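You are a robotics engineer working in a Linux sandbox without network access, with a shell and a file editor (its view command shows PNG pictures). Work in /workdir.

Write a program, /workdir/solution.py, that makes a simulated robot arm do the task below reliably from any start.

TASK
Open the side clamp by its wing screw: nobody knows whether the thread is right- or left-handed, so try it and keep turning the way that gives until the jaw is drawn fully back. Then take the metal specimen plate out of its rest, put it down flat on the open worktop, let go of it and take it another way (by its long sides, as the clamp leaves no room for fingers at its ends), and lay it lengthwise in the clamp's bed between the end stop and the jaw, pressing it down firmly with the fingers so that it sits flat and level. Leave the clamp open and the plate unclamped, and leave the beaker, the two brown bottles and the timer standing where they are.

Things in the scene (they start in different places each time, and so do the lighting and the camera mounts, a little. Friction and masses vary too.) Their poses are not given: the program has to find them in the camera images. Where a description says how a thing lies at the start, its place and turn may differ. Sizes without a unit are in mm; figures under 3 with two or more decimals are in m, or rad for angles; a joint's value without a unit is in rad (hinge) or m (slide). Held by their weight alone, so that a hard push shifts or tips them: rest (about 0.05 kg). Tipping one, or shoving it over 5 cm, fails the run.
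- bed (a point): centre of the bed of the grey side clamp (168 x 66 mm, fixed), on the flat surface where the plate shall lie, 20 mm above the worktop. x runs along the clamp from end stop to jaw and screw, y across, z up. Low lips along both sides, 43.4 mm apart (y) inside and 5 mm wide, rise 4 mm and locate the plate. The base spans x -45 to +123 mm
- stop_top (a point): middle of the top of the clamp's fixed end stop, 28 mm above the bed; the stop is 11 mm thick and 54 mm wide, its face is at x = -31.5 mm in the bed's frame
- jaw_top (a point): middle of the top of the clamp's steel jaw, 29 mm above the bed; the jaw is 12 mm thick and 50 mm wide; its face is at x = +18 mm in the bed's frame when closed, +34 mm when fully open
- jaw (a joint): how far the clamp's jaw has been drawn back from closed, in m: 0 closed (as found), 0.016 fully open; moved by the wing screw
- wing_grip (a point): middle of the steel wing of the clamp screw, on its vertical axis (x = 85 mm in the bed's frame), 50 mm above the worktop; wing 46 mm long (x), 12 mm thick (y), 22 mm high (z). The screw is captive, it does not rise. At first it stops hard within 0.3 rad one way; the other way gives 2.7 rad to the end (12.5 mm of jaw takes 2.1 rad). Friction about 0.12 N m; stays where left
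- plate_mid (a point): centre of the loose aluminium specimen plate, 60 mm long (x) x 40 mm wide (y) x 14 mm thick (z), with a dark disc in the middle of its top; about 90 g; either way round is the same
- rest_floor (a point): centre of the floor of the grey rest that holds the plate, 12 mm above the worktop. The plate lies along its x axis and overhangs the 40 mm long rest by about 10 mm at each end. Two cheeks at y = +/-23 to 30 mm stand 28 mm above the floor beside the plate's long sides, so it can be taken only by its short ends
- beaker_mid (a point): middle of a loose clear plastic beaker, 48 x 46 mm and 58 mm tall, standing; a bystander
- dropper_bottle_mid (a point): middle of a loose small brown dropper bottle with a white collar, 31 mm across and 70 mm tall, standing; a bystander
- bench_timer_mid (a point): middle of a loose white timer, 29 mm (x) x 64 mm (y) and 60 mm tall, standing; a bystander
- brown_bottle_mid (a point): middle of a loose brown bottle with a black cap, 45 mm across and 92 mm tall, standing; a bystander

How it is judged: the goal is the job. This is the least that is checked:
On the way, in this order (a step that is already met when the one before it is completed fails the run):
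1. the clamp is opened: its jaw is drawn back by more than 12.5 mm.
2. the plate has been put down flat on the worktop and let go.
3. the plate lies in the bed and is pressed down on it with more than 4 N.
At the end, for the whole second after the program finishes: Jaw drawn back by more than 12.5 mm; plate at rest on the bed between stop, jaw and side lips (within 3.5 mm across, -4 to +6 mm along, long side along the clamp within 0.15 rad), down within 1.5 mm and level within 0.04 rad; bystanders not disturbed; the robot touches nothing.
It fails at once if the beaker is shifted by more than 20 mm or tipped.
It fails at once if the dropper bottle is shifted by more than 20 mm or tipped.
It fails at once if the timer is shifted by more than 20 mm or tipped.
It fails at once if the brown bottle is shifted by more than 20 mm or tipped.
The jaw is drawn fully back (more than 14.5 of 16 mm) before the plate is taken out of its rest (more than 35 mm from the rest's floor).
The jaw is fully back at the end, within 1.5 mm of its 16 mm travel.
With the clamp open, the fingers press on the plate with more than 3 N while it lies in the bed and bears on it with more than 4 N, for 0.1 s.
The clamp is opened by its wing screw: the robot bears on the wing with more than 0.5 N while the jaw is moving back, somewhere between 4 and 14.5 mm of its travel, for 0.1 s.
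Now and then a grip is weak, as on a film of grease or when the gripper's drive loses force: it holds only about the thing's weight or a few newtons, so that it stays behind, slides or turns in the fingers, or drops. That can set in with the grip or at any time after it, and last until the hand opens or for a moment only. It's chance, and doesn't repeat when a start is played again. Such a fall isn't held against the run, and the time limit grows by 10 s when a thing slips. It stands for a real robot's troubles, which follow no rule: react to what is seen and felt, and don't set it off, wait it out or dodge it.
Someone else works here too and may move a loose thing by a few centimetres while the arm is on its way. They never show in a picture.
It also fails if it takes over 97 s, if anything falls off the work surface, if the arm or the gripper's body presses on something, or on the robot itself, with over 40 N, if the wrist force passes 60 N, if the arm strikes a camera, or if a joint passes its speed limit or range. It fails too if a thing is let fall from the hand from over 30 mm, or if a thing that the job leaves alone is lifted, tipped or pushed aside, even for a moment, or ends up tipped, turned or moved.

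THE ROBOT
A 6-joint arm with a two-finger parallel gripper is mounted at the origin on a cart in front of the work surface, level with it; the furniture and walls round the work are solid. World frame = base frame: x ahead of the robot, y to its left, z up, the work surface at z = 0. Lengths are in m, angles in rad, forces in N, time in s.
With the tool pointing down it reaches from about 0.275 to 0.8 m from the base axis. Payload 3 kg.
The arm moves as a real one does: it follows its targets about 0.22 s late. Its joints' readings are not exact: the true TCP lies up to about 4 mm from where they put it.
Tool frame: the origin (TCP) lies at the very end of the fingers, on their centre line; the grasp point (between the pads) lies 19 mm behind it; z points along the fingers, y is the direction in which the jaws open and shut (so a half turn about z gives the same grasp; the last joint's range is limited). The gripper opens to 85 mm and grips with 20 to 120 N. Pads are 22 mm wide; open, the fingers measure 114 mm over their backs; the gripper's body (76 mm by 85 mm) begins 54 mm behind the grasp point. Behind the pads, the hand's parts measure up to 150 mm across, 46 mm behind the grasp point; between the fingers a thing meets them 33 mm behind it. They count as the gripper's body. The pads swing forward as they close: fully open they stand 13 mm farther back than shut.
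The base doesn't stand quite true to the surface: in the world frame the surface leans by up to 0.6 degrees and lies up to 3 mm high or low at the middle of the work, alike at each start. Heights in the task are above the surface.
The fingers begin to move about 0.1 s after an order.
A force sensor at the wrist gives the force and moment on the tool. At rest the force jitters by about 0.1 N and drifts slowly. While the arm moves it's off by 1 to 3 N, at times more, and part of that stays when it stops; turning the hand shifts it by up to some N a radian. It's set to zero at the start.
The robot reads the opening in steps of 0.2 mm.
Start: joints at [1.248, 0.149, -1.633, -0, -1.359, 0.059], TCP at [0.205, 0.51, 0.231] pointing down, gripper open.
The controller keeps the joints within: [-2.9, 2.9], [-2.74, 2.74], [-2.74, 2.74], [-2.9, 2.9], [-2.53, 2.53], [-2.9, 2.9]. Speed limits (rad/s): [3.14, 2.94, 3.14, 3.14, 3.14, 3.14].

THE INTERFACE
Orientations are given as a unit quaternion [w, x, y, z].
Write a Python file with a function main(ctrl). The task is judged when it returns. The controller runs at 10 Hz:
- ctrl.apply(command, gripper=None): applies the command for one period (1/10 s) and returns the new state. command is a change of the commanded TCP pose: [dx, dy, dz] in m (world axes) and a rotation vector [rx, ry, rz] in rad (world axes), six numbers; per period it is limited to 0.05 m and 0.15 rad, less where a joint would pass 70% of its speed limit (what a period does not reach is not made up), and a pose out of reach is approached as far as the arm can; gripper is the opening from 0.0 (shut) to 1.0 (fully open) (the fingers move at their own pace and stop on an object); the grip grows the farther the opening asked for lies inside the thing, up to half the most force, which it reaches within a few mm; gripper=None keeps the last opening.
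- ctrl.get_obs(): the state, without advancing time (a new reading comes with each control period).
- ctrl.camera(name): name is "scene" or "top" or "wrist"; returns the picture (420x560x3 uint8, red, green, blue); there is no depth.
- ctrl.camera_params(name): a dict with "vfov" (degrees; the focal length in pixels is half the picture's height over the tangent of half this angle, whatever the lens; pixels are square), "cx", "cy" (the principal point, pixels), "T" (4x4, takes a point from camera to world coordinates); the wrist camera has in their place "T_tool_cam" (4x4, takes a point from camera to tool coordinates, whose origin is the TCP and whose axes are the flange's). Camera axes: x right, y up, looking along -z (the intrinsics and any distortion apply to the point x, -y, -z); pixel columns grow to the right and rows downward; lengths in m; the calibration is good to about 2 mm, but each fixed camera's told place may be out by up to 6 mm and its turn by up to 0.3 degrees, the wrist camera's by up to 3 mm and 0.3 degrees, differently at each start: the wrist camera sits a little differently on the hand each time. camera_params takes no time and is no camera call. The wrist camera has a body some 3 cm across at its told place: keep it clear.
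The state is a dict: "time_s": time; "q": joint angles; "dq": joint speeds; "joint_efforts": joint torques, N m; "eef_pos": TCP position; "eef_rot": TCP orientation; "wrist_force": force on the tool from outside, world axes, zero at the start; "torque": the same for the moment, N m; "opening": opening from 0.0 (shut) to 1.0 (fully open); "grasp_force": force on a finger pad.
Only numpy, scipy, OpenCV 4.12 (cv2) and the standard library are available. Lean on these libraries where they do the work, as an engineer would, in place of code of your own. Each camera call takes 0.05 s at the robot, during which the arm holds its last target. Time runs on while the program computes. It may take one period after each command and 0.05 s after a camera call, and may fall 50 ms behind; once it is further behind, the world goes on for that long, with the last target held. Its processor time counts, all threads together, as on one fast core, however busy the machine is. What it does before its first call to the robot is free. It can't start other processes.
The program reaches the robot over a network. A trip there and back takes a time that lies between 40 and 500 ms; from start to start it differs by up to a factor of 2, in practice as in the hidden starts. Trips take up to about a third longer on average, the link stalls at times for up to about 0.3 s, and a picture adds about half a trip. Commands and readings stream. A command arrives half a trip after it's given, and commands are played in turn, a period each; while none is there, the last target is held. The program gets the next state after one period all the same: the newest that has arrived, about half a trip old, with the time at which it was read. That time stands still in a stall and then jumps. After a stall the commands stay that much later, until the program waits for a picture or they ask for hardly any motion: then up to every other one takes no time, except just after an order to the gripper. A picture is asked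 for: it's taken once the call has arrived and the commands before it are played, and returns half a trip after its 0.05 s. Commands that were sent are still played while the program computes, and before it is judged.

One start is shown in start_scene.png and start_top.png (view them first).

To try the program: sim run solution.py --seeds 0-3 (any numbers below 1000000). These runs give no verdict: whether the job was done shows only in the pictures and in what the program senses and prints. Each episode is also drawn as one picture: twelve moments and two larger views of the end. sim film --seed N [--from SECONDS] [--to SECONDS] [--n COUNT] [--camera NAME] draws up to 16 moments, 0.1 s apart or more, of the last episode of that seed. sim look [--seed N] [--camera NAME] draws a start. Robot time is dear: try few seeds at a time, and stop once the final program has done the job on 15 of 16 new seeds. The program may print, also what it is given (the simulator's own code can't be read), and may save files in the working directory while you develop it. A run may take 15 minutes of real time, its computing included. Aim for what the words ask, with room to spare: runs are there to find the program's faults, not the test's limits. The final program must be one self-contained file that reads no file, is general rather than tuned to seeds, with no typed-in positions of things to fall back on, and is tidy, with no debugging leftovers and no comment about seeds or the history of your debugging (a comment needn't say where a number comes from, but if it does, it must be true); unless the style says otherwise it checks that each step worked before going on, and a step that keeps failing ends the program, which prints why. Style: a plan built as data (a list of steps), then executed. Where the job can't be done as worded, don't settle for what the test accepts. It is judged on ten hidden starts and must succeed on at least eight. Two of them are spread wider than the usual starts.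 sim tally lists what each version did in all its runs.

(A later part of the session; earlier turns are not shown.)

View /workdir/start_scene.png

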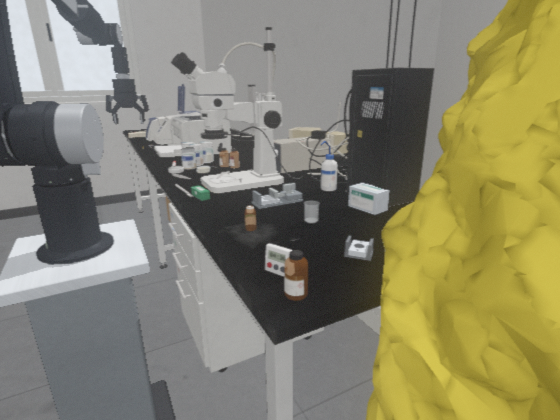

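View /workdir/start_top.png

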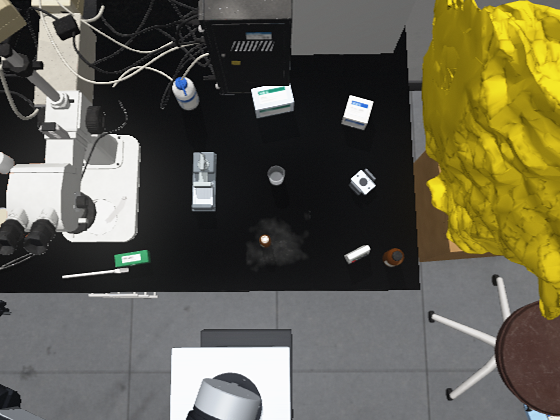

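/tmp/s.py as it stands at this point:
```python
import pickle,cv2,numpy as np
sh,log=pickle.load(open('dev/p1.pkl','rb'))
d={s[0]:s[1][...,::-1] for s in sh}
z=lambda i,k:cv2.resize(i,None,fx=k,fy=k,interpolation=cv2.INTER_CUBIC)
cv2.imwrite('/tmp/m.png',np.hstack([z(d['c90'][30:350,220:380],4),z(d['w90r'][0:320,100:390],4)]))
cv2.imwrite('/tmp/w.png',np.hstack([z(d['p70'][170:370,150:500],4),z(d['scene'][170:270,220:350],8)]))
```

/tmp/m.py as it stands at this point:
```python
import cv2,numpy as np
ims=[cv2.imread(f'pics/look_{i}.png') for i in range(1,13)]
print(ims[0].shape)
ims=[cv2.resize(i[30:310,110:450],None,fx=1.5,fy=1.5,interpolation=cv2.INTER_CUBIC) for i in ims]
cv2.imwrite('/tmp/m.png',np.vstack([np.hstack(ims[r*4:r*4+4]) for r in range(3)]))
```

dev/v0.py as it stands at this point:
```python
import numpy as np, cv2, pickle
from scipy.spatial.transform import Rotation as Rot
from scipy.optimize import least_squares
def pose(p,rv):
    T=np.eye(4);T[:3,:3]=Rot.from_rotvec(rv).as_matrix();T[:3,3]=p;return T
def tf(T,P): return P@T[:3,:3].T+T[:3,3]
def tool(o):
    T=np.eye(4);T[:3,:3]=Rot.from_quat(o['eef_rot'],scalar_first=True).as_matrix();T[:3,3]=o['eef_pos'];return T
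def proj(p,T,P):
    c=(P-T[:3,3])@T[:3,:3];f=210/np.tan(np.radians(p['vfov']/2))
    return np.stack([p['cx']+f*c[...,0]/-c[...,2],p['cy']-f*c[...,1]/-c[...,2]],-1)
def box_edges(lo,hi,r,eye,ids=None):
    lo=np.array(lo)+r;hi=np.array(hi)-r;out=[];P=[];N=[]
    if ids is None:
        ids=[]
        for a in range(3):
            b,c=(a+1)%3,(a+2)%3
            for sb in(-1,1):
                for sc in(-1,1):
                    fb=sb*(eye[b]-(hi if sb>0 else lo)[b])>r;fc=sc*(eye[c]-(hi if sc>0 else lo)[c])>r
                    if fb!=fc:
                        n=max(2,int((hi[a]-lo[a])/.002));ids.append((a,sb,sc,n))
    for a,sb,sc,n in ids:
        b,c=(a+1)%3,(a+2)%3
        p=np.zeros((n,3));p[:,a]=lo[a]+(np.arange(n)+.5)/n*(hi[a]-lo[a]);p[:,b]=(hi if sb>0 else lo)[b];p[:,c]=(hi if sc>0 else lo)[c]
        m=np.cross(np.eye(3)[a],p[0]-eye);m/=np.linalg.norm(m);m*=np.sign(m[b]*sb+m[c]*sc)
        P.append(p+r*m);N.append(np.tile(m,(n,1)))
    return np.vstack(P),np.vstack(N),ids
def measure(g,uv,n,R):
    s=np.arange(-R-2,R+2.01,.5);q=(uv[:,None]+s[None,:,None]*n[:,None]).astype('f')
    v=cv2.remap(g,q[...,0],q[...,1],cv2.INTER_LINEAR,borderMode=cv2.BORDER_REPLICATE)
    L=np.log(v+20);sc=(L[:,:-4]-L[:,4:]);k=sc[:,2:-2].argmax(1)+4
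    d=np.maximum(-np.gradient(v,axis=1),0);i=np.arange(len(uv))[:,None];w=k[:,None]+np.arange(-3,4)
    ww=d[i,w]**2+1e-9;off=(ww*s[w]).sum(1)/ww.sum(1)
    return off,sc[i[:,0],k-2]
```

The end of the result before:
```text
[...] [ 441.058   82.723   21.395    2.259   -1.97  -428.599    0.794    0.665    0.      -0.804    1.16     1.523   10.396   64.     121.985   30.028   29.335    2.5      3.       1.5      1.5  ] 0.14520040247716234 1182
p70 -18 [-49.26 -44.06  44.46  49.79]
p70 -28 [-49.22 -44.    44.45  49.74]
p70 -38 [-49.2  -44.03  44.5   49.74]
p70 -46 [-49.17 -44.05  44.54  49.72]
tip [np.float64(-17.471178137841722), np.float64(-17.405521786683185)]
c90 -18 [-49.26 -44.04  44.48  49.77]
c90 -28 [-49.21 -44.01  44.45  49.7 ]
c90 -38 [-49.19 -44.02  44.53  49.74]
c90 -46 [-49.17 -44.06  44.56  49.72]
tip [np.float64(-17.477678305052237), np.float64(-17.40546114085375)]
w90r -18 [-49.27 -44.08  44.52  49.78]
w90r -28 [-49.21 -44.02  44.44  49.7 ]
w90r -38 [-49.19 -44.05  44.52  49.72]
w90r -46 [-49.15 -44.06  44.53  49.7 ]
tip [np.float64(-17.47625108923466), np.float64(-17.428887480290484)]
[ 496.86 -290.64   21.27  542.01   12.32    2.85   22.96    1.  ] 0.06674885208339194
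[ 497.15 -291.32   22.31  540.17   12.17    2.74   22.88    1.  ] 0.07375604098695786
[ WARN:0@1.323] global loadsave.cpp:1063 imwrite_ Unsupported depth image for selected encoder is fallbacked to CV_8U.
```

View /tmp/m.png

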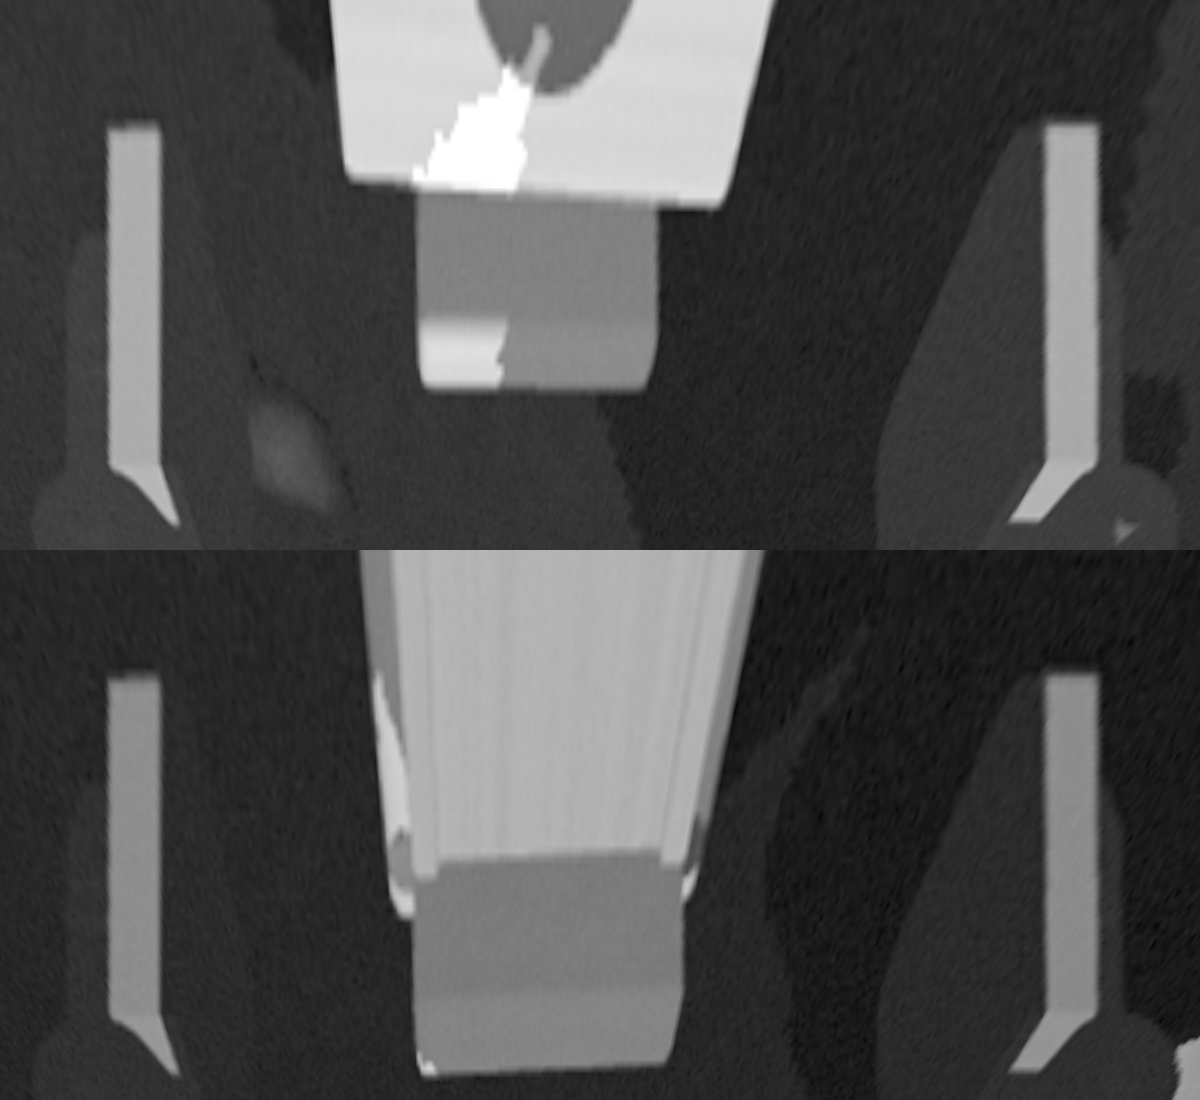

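```bash
cd /workdir; cat > dev/a_base.py <<'E'
"""Open the side clamp, regrasp the specimen plate on the worktop and seat it in the clamp's bed.

The top camera gives a rough layout.  Exact poses come from fitting outline models to wrist
pictures, after the wrist camera has been calibrated on the gripper's own pads.  Contacts are
made by force.  The job is the list PLAN at the end of the file.  Units: m, rad, N, s.
"""
from collections import Counter, namedtuple
from itertools import product

import cv2
import numpy as np
from scipy import ndimage
from scipy.optimize import least_squares
from scipy.spatial.transform import Rotation

X, Y, Z = np.eye(3)

# Clamp, in the bed's frame.  Boxes are (low corner, high corner, edge radius).
BED_HEIGHT = 0.020
CLAMP_SIZE = np.array([0.168, 0.066])
CLAMP_MIDDLE = np.array([0.039, 0.0, 0.0])
CLAMP_BOXES = [
    ((-0.045, -0.033, -0.020), (0.123, 0.033, -0.0098), 0.0025),    # base
    ((0.064, -0.030, -0.020), (0.122, 0.030, 0.010), 0.003),        # screw housing
    ((-0.0425, -0.027, -0.020), (-0.0315, 0.027, 0.028), 0.0015),   # end stop
]
JAW_BOX = ((0.018, -0.025, 0.0), (0.030, 0.025, 0.029), 0.0015)     # when closed
JAW_TRAVEL = 0.016
LIP_HEIGHT = 0.004
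SEAT = np.array([0.00125, 0.0, 0.0])        # midway between the stop and the open jaw
WING_GRIP = np.array([0.085, 0.0, 0.024])   # where the fingertips go on the wing
WING_THICKNESS = 0.012
WING_TRAVEL = 2.7

# Plate, in its own frame.  Its dark marks are (x, radius).
PLATE_HALF = np.array([0.030, 0.020, 0.007])
PLATE_MARKS = [(0.0, 0.01235), (-0.023, 0.00285), (0.023, 0.00285)]
REST_SIZE = np.array([0.040, 0.060])
REST_FLOOR = 0.012

# Hand.  The strips are the bright sides of the open pads, in the tool frame.
FULL_OPENING = 0.085
STRIP_X, STRIP_Y, STRIP_Z = 0.011, (0.04425, 0.0495), (-0.01745, -0.048)
WRIST_RANGE = 2.85

TRAVEL_HEIGHT = 0.115   # the empty hand clears every loose thing
FAST, CARRY, NEAR = 0.030, 0.022, 0.012     # per period
TURN_RATE = 0.12                            # per period
RAMP = 3                                    # periods taken to speed up or slow down
TOUCH_LEAD = 0.0015


class StepFailed(Exception):
    """A step's check did not pass; the message says why."""


# ---------------------------------------------------------------- geometry

def make_pose(position, rotvec=(0.0, 0.0, 0.0)):
    pose = np.eye(4)
    pose[:3, :3] = Rotation.from_rotvec(rotvec).as_matrix()
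    pose[:3, 3] = position
    return pose


def transform(pose, points):
    return points @ pose[:3, :3].T + pose[:3, 3]


def yaw_of(pose):
    return np.arctan2(pose[1, 0], pose[0, 0])


def tilt_of(pose):
    return np.arccos(min(1.0, abs(pose[2, 2])))


def wrap(angle, period=2 * np.pi):
    return (angle + period / 2) % period - period / 2


def at_height(point, z):
    return np.array([point[0], point[1], z])


def grid(*axes):
    return np.stack(np.meshgrid(*axes, indexing="ij"), -1)


def tip_setback(opening):
    """How far behind the TCP the fingertips stand; they swing on a 57.5 mm link."""
    return 0.0572 - np.sqrt(0.0575 ** 2 - (opening / 2 - 0.0055) ** 2)


# ---------------------------------------------------------------- outline models
# An outline is (points, normals); each normal points from the bright side to the dark side.

def join(outlines):
    points, normals = zip(*outlines)
    return np.vstack(points), np.vstack(normals)


def line_outline(start, end, normal, count):
    share = (np.arange(count)[:, None] + 0.5) / count
    return start + share * (np.asarray(end) - start), np.tile(normal, (count, 1))


def spot_outline(x, radius, count):
    """A dark round mark on the plate's top."""
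    angles = np.linspace(0, 2 * np.pi, count, endpoint=False)
    ring = np.outer(np.cos(angles), X) + np.outer(np.sin(angles), Y)
    return radius * ring + x * X + PLATE_HALF[2] * Z, -ring


def box_outline(box, eye, spacing=0.003):
    """The silhouette of a box with rounded edges, seen from eye."""
    radius = box[2]
    core = {-1: np.add(box[0], radius), 1: np.subtract(box[1], radius)}
    lines = []
    for a, side_b, side_c in product(range(3), (-1, 1), (-1, 1)):
        b, c = (a + 1) % 3, (a + 2) % 3
        start = core[-1].copy()
        start[b], start[c] = core[side_b][b], core[side_c][c]
        sight = eye - start
        if (side_b * sight[b] > radius) == (side_c * sight[c] > radius):
            continue
        edge = (core[1] - core[-1])[a] * np.eye(3)[a]
        normal = np.cross(edge, sight)
        normal *= np.sign(side_b * normal[b] + side_c * normal[c]) / np.linalg.norm(normal)
        start += radius * normal
        lines.append(line_outline(start, start + edge, normal, max(2, int(edge[a] / spacing))))
    return join(lines)


def in_open_view(points, eye, boxes):
    """Which points have none of the boxes in front of or behind them."""
    clear = np.ones(len(points), bool)
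    for low, high, radius in boxes:
        bounds = np.array([np.add(low, radius / 3), np.subtract(high, radius / 3)])
        crossings = (bounds[:, None] - eye) / (points - eye + 1e-12)
        clear &= crossings.min(0).max(1) > crossings.max(0).min(1)
    return clear


def clamp_outline(eye):
    """The silhouette of the clamp's fixed parts, away from wherever the jaw may be."""
    jaw_sweep = (JAW_BOX[0], JAW_BOX[1] + JAW_TRAVEL * X, 0.0)
    parts = []
    for box in CLAMP_BOXES:
        points, normals = box_outline(box, eye)
        clear = in_open_view(points, eye, [b for b in CLAMP_BOXES if b is not box] + [jaw_sweep])
        parts.append((points[clear], normals[clear]))
    return join(parts)


def plate_marks(_eye=None):
    return join([spot_outline(x, r, 32 if x == 0 else 12) for x, r in PLATE_MARKS])


def plate_outline(eye):
    return join([plate_marks(), box_outline((-PLATE_HALF, PLATE_HALF, 0.001), eye, 0.004)])


def pads_outline(_eye):
    lines = []
    for side in (-1, 1):
        inner, outer = (np.array([STRIP_X, side * y, STRIP_Z[0]]) for y in STRIP_Y)
        length = (STRIP_Z[1] - STRIP_Z[0]) * Z
        lines += [line_outline(inner, inner + length, -side * Y, 12),
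                  line_outline(outer, outer + length, side * Y, 12),
                  line_outline(inner + side * 0.001 * Y, outer - side * 0.001 * Y, Z, 8)]
    return join(lines)


# ---------------------------------------------------------------- vision

class View:
    """A picture with the pose of the camera that took it."""

    def __init__(self, image, params, camera_pose):
        self.image = image
        self.grey = cv2.cvtColor(image, cv2.COLOR_RGB2GRAY).astype(np.float32)
        self.focal = image.shape[0] / 2 / np.tan(np.radians(params["vfov"]) / 2)
        self.centre = np.array([params["cx"], params["cy"]])
        self.pose = camera_pose
        self.eye = camera_pose[:3, 3]

    def project(self, points):
        local = (points - self.eye) @ self.pose[:3, :3]
        return self.centre + local[..., :2] / local[..., 2:] * [-self.focal, self.focal]

    @staticmethod
    def sample(image, pixels, border=cv2.BORDER_REPLICATE):
        rows = pixels.astype(np.float32).reshape(len(pixels), -1, 2)
        values = cv2.remap(image, rows, None, cv2.INTER_LINEAR, borderMode=border)
        return values.reshape(pixels.shape[:-1] + image.shape[2:])

    def eye_in(self, pose):
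        return transform(np.linalg.inv(pose), self.eye)

    def match(self, points, normals, reach):
        """Score outlines (last two axes) by how much brighter they are inside than outside."""
        inside, outside = (self.sample(self.grey, self.project(points + side * reach * normals))
                           for side in (-1, 1))
        return np.tanh(3 * np.log((inside + 20) / (outside + 20))).mean(-1)

    def find_edges(self, points, normals, radius):
        """The nearby bright-to-dark edge for each point: pixel, direction, whether it is clear."""
        pixels = self.project(points)
        across = self.project(points + 1e-4 * normals) - pixels
        across /= np.linalg.norm(across, axis=1, keepdims=True)
        offsets = np.arange(-radius - 2, radius + 2.1, 0.5)
        profile = self.sample(self.grey, pixels[:, None] + offsets[:, None] * across[:, None])
        level = np.log(profile + 20)
        drop = level[:, 2:-6] - level[:, 6:-2]
        window = drop.argmax(1)[:, None] + np.arange(1, 8)
        slope = np.take_along_axis(-np.gradient(profile, axis=1), window, 1)
        weight = np.maximum(slope, 0) ** 2 + 1e-9
        offset = (weight * offsets[window]).sum(1) / weight.sum(1)
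        return pixels + offset[:, None] * across, across, drop.max(1) > 0.2

    def fit(self, outline, pose, radii, spread):
        """Refine a pose on the picture's edges; returns it with the share of points that agree.

        spread is how far x, y, z and the turns about them may plausibly be off; zero holds one.
        """
        spread = np.asarray(spread)
        start, change, agreement = pose, np.zeros(6), 0.0

        def changed(amounts):
            moved = make_pose(start[:3, 3] + amounts[:3] * spread[:3], amounts[3:] * spread[3:])
            moved[:3, :3] = moved[:3, :3] @ start[:3, :3]
            return moved

        for radius in radii:
            points, normals = outline(self.eye_in(pose))
            edges, across, clear = self.find_edges(
                transform(pose, points), normals @ pose[:3, :3].T, radius)

            def misses(amounts):
                pixels = self.project(transform(changed(amounts), points))
                return np.r_[((pixels - edges) * across).sum(1)[clear], 0.3 * amounts]

            result = least_squares(misses, change, loss="cauchy", f_scale=0.15 * radius,
                                   ftol=1e-3, max_nfev=12)
            change, pose = result.x, changed(result.x)
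            agreement = (np.abs(result.fun[:-6]) < 0.7).sum() / len(points)
        return pose, agreement


FLAT = (0.02, 0.02, 0.01, 0.0, 0.0, 0.2)
FREE = (0.02, 0.02, 0.01, 0.2, 0.2, 0.2)


def calibrate_wrist(images, params):
    """The wrist camera's pose in the tool frame, from pictures of the fully open hand."""
    told = np.array(params["T_tool_cam"])
    view = View(np.minimum.reduce(images), params, told)    # the minimum darkens the background
    points, normals = pads_outline(view.eye)
    span = np.arange(-0.004, 0.0041, 0.001)
    shifts = grid(span, span, span).reshape(-1, 3)
    shift = shifts[view.match(points + shifts[:, None], normals, 0.0015).argmax()]
    pads, agreement = view.fit(pads_outline, make_pose(shift), (5, 3, 2),
                               (0.003, 0.003, 0.003, 0.001, 0.001, 0.003))
    if agreement < 0.7:
        raise StepFailed("the wrist camera does not see the finger pads clearly")
    return np.linalg.inv(pads) @ told


def fit_clamp(view, middle, yaw):
    """The bed's pose, given roughly the clamp's middle and its axis either way round."""
    span = np.arange(-0.024, 0.0241, 0.003)
    shifts = grid(span, span, [0.0]).reshape(-1, 3)
    fits = []
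    for heading in (yaw, yaw + np.pi):
        starts = []
        for turn in (-0.05, 0.0, 0.05):
            pose = make_pose(middle, (heading + turn) * Z) @ make_pose(-CLAMP_MIDDLE)
            points, normals = clamp_outline(view.eye_in(pose))
            scores = view.match(transform(pose, points) + shifts[:, None],
                                normals @ pose[:3, :3].T, 0.003)
            starts.append((scores.max(), make_pose(shifts[scores.argmax()]) @ pose))
        start = max(starts, key=lambda s: s[0])[1]
        fits.append(view.fit(clamp_outline, start, (8, 4, 2, 2), FLAT))
    pose, agreement = max(fits, key=lambda f: f[1])
    if agreement < 0.7:
        raise StepFailed("the clamp's outline does not fit the wrist picture")
    return pose


def measure_jaw(view, clamp):
    """How far the jaw is drawn back, from where its far end stands out against the worktop."""
    eye = view.eye_in(clamp)
    points, normals = box_outline(JAW_BOX, eye, 0.001)
    clear = in_open_view(points + 0.001 * normals, eye, CLAMP_BOXES) & (np.abs(normals[:, 0]) > 0.5)
    if not clear.any():
        raise StepFailed("the jaw cannot be seen against the worktop")
    travels = np.arange(-0.003, JAW_TRAVEL + 0.003, 0.0001)
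    placed = transform(clamp, points[clear] + travels[:, None, None] * X)
    scores = view.match(placed, normals[clear] @ clamp[:3, :3].T, 0.001)
    return travels[scores > 0.8 * scores.max()].mean()


def disc_candidates(view, xs, ys, z, count):
    """The likeliest places for the plate's dark disc on a level grid at height z."""
    points, normals = spot_outline(*PLATE_MARKS[0], 12)
    places = grid(xs, ys, [z])[:, :, 0]
    scores = view.match(places[:, :, None] + points - PLATE_HALF[2] * Z, normals, 0.003)
    peaks = np.flatnonzero(scores == ndimage.maximum_filter(scores, 9))
    return places.reshape(-1, 3)[peaks[np.argsort(-scores.flat[peaks])[:count]]]


def plate_candidates(view, disc, heights, tilts, reach):
    """The best-matching plate pose, with its score, whose disc lies on the ray through disc."""
    angles = np.array([(yaw, *tilt) for yaw in np.arange(0, np.pi, 0.07) for tilt in tilts])
    turns = Rotation.from_euler("ZYX", angles).as_matrix().transpose(0, 2, 1)
    points, normals = plate_outline(Z)
    points, normals = (points[::2] - PLATE_HALF[2] * Z) @ turns, normals[::2] @ turns
    ray = (disc - view.eye) / (disc - view.eye)[2]
    tops = view.eye + np.outer(np.asarray(heights) - view.eye[2], ray)
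    scores = view.match(points + tops[:, None, None], normals, reach)
    top, turn = np.unravel_index(scores.argmax(), scores.shape)
    pose = make_pose(tops[top])
    pose[:3, :3] = turns[turn].T
    return scores.max(), pose @ make_pose(-PLATE_HALF[2] * Z)


def spot_plate(view):
    """The plate's rough pose in a picture of the top camera."""
    height = REST_FLOOR + 2 * PLATE_HALF[2]
    discs = disc_candidates(view, np.arange(0.25, 0.8, 0.003), np.arange(-0.6, 0.6, 0.003), height, 6)
    score, pose = max((plate_candidates(view, disc, [height], [(0, 0)], 0.003) for disc in discs),
                      key=lambda c: c[0])
    return pose if score > 0.35 else None


def fit_plate(view, near, reach):
    """The plate's pose in a wrist picture, within reach of the point near; None if not seen."""
    span = np.arange(-reach, reach, 0.002)
    top = near[2] + PLATE_HALF[2]
    discs = disc_candidates(view, near[0] + span, near[1] + span, top, 3)
    slopes = (-0.7, -0.45, -0.2, 0.2, 0.45, 0.7)
    searches = [([-0.01, 0.0, 0.01], [(0, 0)]),
                ([-0.02, -0.01, 0.0, 0.01, 0.02, 0.03],
                 [(0, 0)] + [(s, 0) for s in slopes] + [(0, s) for s in slopes])]
    for rises, tilts in searches:
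        for disc in discs:
            score, pose = plate_candidates(view, disc, top + np.array(rises), tilts, 0.002)
            if score < 0.3:
                continue
            pose, _ = view.fit(plate_marks, pose, (5, 3), FREE)
            pose, _ = view.fit(plate_outline, pose, (3, 2), FREE)
            if tilt_of(pose) < 0.05:
                level = make_pose(pose[:3, 3], yaw_of(pose) * Z)
                pose, _ = view.fit(plate_outline, level, (2, 2), FLAT)
            if view.fit(plate_marks, pose, (2,), np.zeros(6))[1] > 0.68:
                return pose
    return None


class Bench:
    """A map of what stands on the dark worktop, made from a picture of the top camera."""

    CELL = 0.003
    ORIGIN = np.array([0.15, -0.7])
    SHAPE = (260, 467)

    def __init__(self, view):
        self.places = grid(*(o + self.CELL * np.arange(n) for o, n in zip(self.ORIGIN, self.SHAPE)),
                           [BED_HEIGHT])[:, :, 0]
        colour = view.sample(view.image, view.project(self.places)).astype(int)
        taken = (colour.mean(2) > 95) | (np.ptp(colour, axis=2) > 30)
        self.things, _ = ndimage.label(ndimage.binary_fill_holes(taken))

    def find_clamp(self):
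        """The middle and axis of the patch that is most like the clamp's footprint."""
        best = None
        for label in np.flatnonzero(np.bincount(self.things.ravel()) > 600)[1:]:
            patch = self.places[self.things == label][:, :2].astype(np.float32)
            middle, size, degrees = cv2.minAreaRect(patch)
            misfit = np.abs(sorted(size, reverse=True) - CLAMP_SIZE).sum()
            if misfit < 0.04 and (best is None or misfit < best[0]):
                best = misfit, middle, np.radians(degrees) + (size[0] < size[1]) * np.pi / 2
        if best is None:
            raise StepFailed("the top camera does not see the clamp")
        return at_height(best[1], BED_HEIGHT), wrap(best[2], np.pi)


# ---------------------------------------------------------------- the arm

class Arm:
    """Moves the downward-pointing hand by position and yaw, and takes pictures."""

    def __init__(self, ctrl):
        self.ctrl = ctrl
        self.state = ctrl.get_obs()
        self.wrist_params = ctrl.camera_params("wrist")
        self.wrist_mount = np.array(self.wrist_params["T_tool_cam"])
        self.yaw = self.state["q"][0] - self.state["q"][5]
        self.rebase()

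    @property
    def tool(self):
        turn = Rotation.from_quat(self.state["eef_rot"], scalar_first=True)
        return make_pose(self.state["eef_pos"], turn.as_rotvec())

    @property
    def read_yaw(self):
        return self.yaw + wrap(yaw_of(self.tool) - self.yaw)

    @property
    def opening(self):
        return self.state["opening"] * FULL_OPENING

    @property
    def force(self):
        return self.state["wrist_force"] - self.force_zero

    @property
    def twist(self):
        return self.state["torque"][2] - self.twist_zero

    def rebase(self):
        """With the arm still and free: take its readings as the target and as zero load."""
        self.position, self.yaw = np.array(self.state["eef_pos"]), self.read_yaw
        self.force_zero = np.array(self.state["wrist_force"])
        self.twist_zero = self.state["torque"][2]

    def step(self, position=None, yaw=None, opening=None):
        position = self.position if position is None else position
        yaw = self.yaw if yaw is None else yaw
        command = np.r_[position - self.position, 0.0, 0.0, yaw - self.yaw]
        self.state = self.ctrl.apply(command, None if opening is None else opening / FULL_OPENING)
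        self.position, self.yaw = np.array(position), yaw

    def hold(self, periods, opening=None):
        for _ in range(periods):
            self.step(opening=opening)

    def path(self, points, yaw, speed):
        """Targets (x, y, z, yaw), one per period, through the points with rounded corners."""
        corners = np.array([self.position, *points])
        along = np.r_[0, np.cumsum(np.linalg.norm(np.diff(corners, axis=0), axis=1) + 1e-9)]
        count = int(max(along[-1] / speed, abs(yaw - self.yaw) / TURN_RATE)) + 1
        share = np.clip(np.arange(2 - RAMP, count + RAMP) / count, 0, 1)
        columns = [np.interp(share * along[-1], along, axis) for axis in corners.T]
        columns.append(self.yaw + share * (yaw - self.yaw))
        return np.column_stack([np.convolve(c, np.ones(RAMP) / RAMP, "valid") for c in columns])

    def move(self, *points, yaw=None, speed=FAST, opening=None):
        for target in self.path(points, self.yaw if yaw is None else yaw, speed):
            self.step(target[:3], target[3], opening)

    def move_to_height(self, z, speed=NEAR, opening=None):
        self.move(at_height(self.position, z), speed=speed, opening=opening)

    def nearest_yaw(self, yaw, point):
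        """The one of yaw's half turns that is quickest to reach at point, with room to spare."""
        straight = np.arctan2(point[1], point[0])
        options = straight + wrap(yaw - straight, np.pi) + np.pi * np.arange(-1, 2)
        options = options[np.abs(options - straight) < WRIST_RANGE - 0.4]
        return options[np.abs(options - self.yaw).argmin()]

    def look(self):
        """Come to rest and take a wrist picture."""
        self.hold(4)
        for _ in range(5):
            image = self.ctrl.camera("wrist")
            self.state = self.ctrl.get_obs()
            if np.abs(self.state["dq"]).max() < 0.012:
                break
            self.hold(2)
        self.rebase()
        return View(image, self.wrist_params, self.tool @ self.wrist_mount)

    def look_from_top(self):
        params = self.ctrl.camera_params("top")
        return View(self.ctrl.camera("top"), params, np.array(params["T"]))

    def touch_down(self, lowest, force):
        """Sink until the hand bears the force; returns the height read, or None at lowest.

        The target never leads the last height read by more than TOUCH_LEAD, which bounds the
        contact force however late the readings come.
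        """
        for _ in range(120):
            z = self.state["eef_pos"][2]
            if self.force[2] > force:
                return z
            if z < lowest:
                break
            target = max(self.position[2] - 0.0006, z - TOUCH_LEAD)
            self.step(at_height(self.position, min(target, self.position[2])))
        return None
E
cat > dev/rec.py <<'E'


class _Rec:
    def __init__(s,c): s.c=c;s.shots=[];s.log=[]
    def get_obs(s): return s.c.get_obs()
    def camera_params(s,n): return s.c.camera_params(n)
    def camera(s,n):
        im=s.c.camera(n);s.shots.append((n,im,s.c.camera_params(n),s.c.get_obs()));return im
    def apply(s,c,g=None):
        o=s.c.apply(c,g);s.log.append((np.array(c),g,o));return o
_main=main
def main(ctrl):
    import pickle
    np.set_printoptions(precision=4,suppress=True,linewidth=200)
    r=_Rec(ctrl)
    try: _main(r)
    finally:
        tag='%.4f'%ctrl.camera_params('wrist')['vfov']
        print('tag',tag)
        pickle.dump((r.shots,r.log),open('/workdir/dev/rec/%s.pkl'%tag,'wb'))
E
mkdir -p dev/rec; cat > dev/t1.py <<'E'
import sys,pickle,time;sys.path.insert(0,'dev')
from a_base import *
np.set_printoptions(precision=4,suppress=True,linewidth=200)
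sh,log=pickle.load(open('dev/p1.pkl','rb'));d={s[0]:s for s in sh}
def tool(o): return make_pose(o['eef_pos'],Rotation.from_quat(o['eef_rot'],scalar_first=True).as_rotvec())
def T(f,*a):
    t=time.process_time();r=f(*a);print('  ',f.__name__,'%.3fs'%(time.process_time()-t));return r
cv2.setNumThreads(1)
top=View(d['top'][1],d['top'][2],d['top'][2]['T']);b=T(Bench,top);m,y=T(b.find_clamp);print(m,y)
p=T(spot_plate,top);print(p[:3,3],yaw_of(p))
wp=d['c90'][2];C=T(calibrate_wrist,[d['start'][1],d['c90'][1]],wp);print(C[:3,3]-wp['T_tool_cam'][:3,3])
V=lambda n:View(d[n][1],wp,tool(d[n][3])@C)
for n in('c140','c90','w90r'):
    c=T(fit_clamp,V(n),m,y);print(n,c[:3,3],yaw_of(c))
print(measure_jaw(V('w90r'),c))
for n in('p140','p70'):
    q=T(fit_plate,V(n),p[:3,3],.08);print(q[:3,3],yaw_of(q),tilt_of(q))
print(T(fit_plate,V('c90'),m,.08))
ims=[]
for i in range(1,13):
    im=cv2.imread(f'pics/look_{i}.png')[...,::-1].copy();v=View(im,d['top'][2],d['top'][2]['T']);b=Bench(v);m,y=b.find_clamp();p=spot_plate(v)
    o=cv2.cvtColor(((b.things>0)*200).astype('u1'),8)
    for c,a in((m,y),(p[:3,3],yaw_of(p))):
        q=[tuple((((c[:2]+s*.04*np.array([np.cos(a),np.sin(a)]))-b.ORIGIN)/b.CELL)[::-1].round().astype(int)) for s in(-1,1)];cv2.line(o,*q,(0,0,255),2)
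    ims.append(o[::-1,::-1])
cv2.imwrite('/tmp/m.png',np.vstack([np.hstack(ims[r*4:r*4+4]) for r in range(3)]))
E
OMP_NUM_THREADS=1 python3 dev/t1.py
```

View /tmp/m.png

```text
   Bench 0.109s
   find_clamp 0.008s
[0.4823 0.0643 0.02  ] -0.4423742265636452
   spot_plate 0.992s
[ 0.499 -0.294  0.019] 0.56
Traceback (most recent call last):
  File "/workdir/dev/t1.py", line 11, in <module>
    wp=d['c90'][2];C=T(calibrate_wrist,[d['start'][1],d['c90'][1]],wp);print(C[:3,3]-wp['T_tool_cam'][:3,3])
                     ~^^^^^^^^^^^^^^^^^^^^^^^^^^^^^^^^^^^^^^^^^^^^^^^^
  File "/workdir/dev/t1.py", line 7, in T
    t=time.process_time();r=f(*a);print('  ',f.__name__,'%.3fs'%(time.process_time()-t));return r
                            ~^^^^
  File "/workdir/dev/a_base.py", line 266, in calibrate_wrist
    raise StepFailed("the wrist camera does not see the finger pads clearly")
a_base.StepFailed: the wrist camera does not see the finger pads clearly
```

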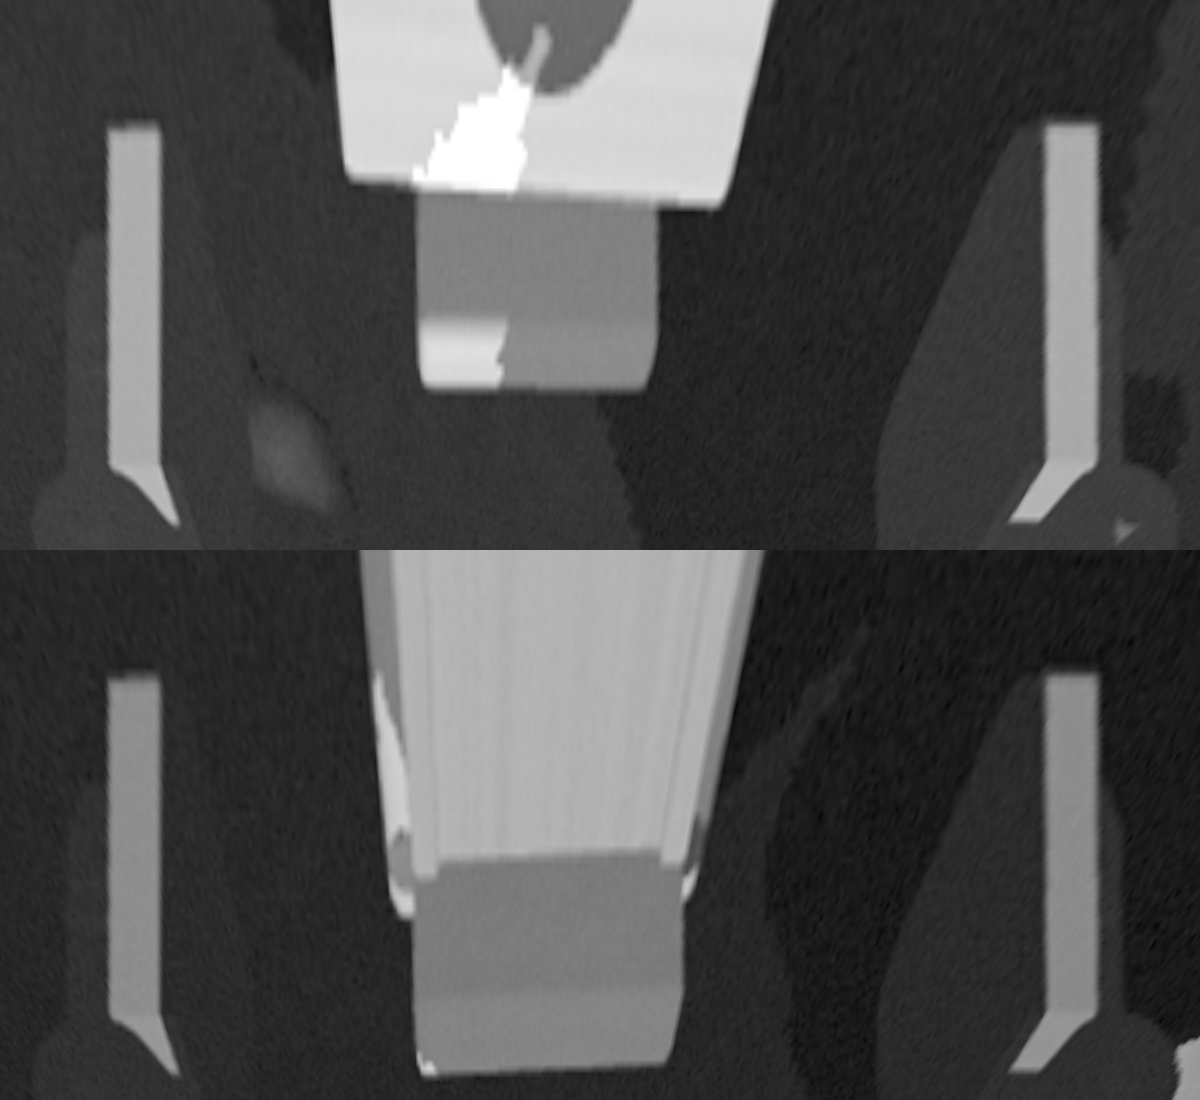

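```bash
cd /workdir; python3 - <<'E'
s=open('dev/a_base.py').read()
s=s.replace('''def line_outline(start, end, normal, count):
    share = (np.arange(count)[:, None] + 0.5) / count
    return start + share * (np.asarray(end) - start), np.tile(normal, (count, 1))
''','''def line_outline(start, edge, outward, eye, count, radius=0.0):
    """A straight edge, rounded by radius, that is dark on its outward side."""
    normal = np.cross(edge, eye - start)
    normal *= np.sign(normal @ outward) / np.linalg.norm(normal)
    share = (np.arange(count)[:, None] + 0.5) / count
    return start + radius * normal + share * edge, np.tile(normal, (count, 1))
''')
s=s.replace('''        edge = (core[1] - core[-1])[a] * np.eye(3)[a]
        normal = np.cross(edge, sight)
        normal *= np.sign(side_b * normal[b] + side_c * normal[c]) / np.linalg.norm(normal)
        start += radius * normal
        lines.append(line_outline(start, start + edge, normal, max(2, int(edge[a] / spacing))))
''','''        edge = (core[1] - core[-1]) * AXES[a]
        lines.append(line_outline(start, edge, side_b * AXES[b] + side_c * AXES[c], eye,
                                  max(2, int(edge[a] / spacing)), radius))
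''')
s=s.replace("X, Y, Z = np.eye(3)","AXES = X, Y, Z = np.eye(3)")
s=s.replace("def pads_outline(_eye)","def pads_outline(eye)")
s=s.replace('''line_outline(inner, inner + length, -side * Y, 12),
                  line_outline(outer, outer + length, side * Y, 12),
                  line_outline(inner + side * 0.001 * Y, outer - side * 0.001 * Y, Z, 8)]''','''line_outline(inner, length, -side * Y, eye, 12),
                  line_outline(outer, length, side * Y, eye, 12),
                  line_outline(0.75 * inner + 0.25 * outer, (outer - inner) / 2, Z, eye, 8)]''')
s=s.replace('''        self.focal = image.shape[0] / 2 / np.tan(np.radians(params["vfov"]) / 2)
        self.centre = np.array([params["cx"], params["cy"]])
        self.pose = camera_pose
''','''        focal = image.shape[0] / 2 / np.tan(np.radians(params["vfov"]) / 2)
        lens = np.array([[focal, 0, -params["cx"]], [0, -focal, -params["cy"]], [0, 0, -1]])
        self.projection = lens @ np.linalg.inv(camera_pose)[:3]
''')
s=s.replace('''        local = (points - self.eye) @ self.pose[:3, :3]
        return self.centre + local[..., :2] / local[..., 2:] * [-self.focal, self.focal]
''','''        pixels = cv2.perspectiveTransform(points.reshape(-1, 1, 3), self.projection)
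        return pixels.reshape(points.shape[:-1] + (2,))
''')
s=s.replace("def sample(image, pixels, border=cv2.BORDER_REPLICATE)","def sample(image, pixels)").replace("borderMode=border","borderMode=cv2.BORDER_REPLICATE")
s=s.replace('''    points, normals = spot_outline(*PLATE_MARKS[0], 12)
    places = grid(xs, ys, [z])[:, :, 0]
    scores = view.match(places[:, :, None] + points - PLATE_HALF[2] * Z, normals, 0.003)
''','''    places = grid(xs, ys, [z])[:, :, 0]
    level = np.log(view.sample(view.grey, view.project(places)) + 20)
    points, normals = spot_outline(*PLATE_MARKS[0], 12)

    def shifted(offset):
        down, right = offset[:2] / (xs[1] - xs[0])
        return cv2.warpAffine(level, np.array([[1, 0, -right], [0, 1, -down]]), level.shape[::-1],
                              borderMode=cv2.BORDER_REPLICATE)

    scores = sum(np.tanh(3 * (shifted(point - 0.003 * normal) - shifted(point + 0.003 * normal)))
                 for point, normal in zip(points, normals))
''')
open('dev/a_base.py','w').write(s)
E
rm /tmp/m.png; OMP_NUM_THREADS=1 python3 dev/t1.py
```

View /tmp/m.png

```text
   Bench 0.107s
   find_clamp 0.018s
[0.4823 0.0643 0.02  ] -0.4423742265636452
   spot_plate 0.051s
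[ 0.499 -0.294  0.019] 0.56
   calibrate_wrist 0.067s
[0.001  0.0007 0.0001]
   fit_clamp 0.183s
c140 [0.4414 0.0831 0.0213] -0.43154016484110785
   fit_clamp 0.180s
c90 [0.4409 0.083  0.0211] -0.43021221248303654
   fit_clamp 0.178s
w90r [0.4409 0.0827 0.0214] -0.43067366920622413
0.0002999999999999943
   fit_plate 0.089s
[ 0.4972 -0.2909  0.0215] 0.540705065926452 1.4901161193847656e-08
   fit_plate 0.072s
[ 0.497  -0.2904  0.021 ] 0.5405216161986579 1.4901161193847656e-08
   fit_plate 0.235s
None
```

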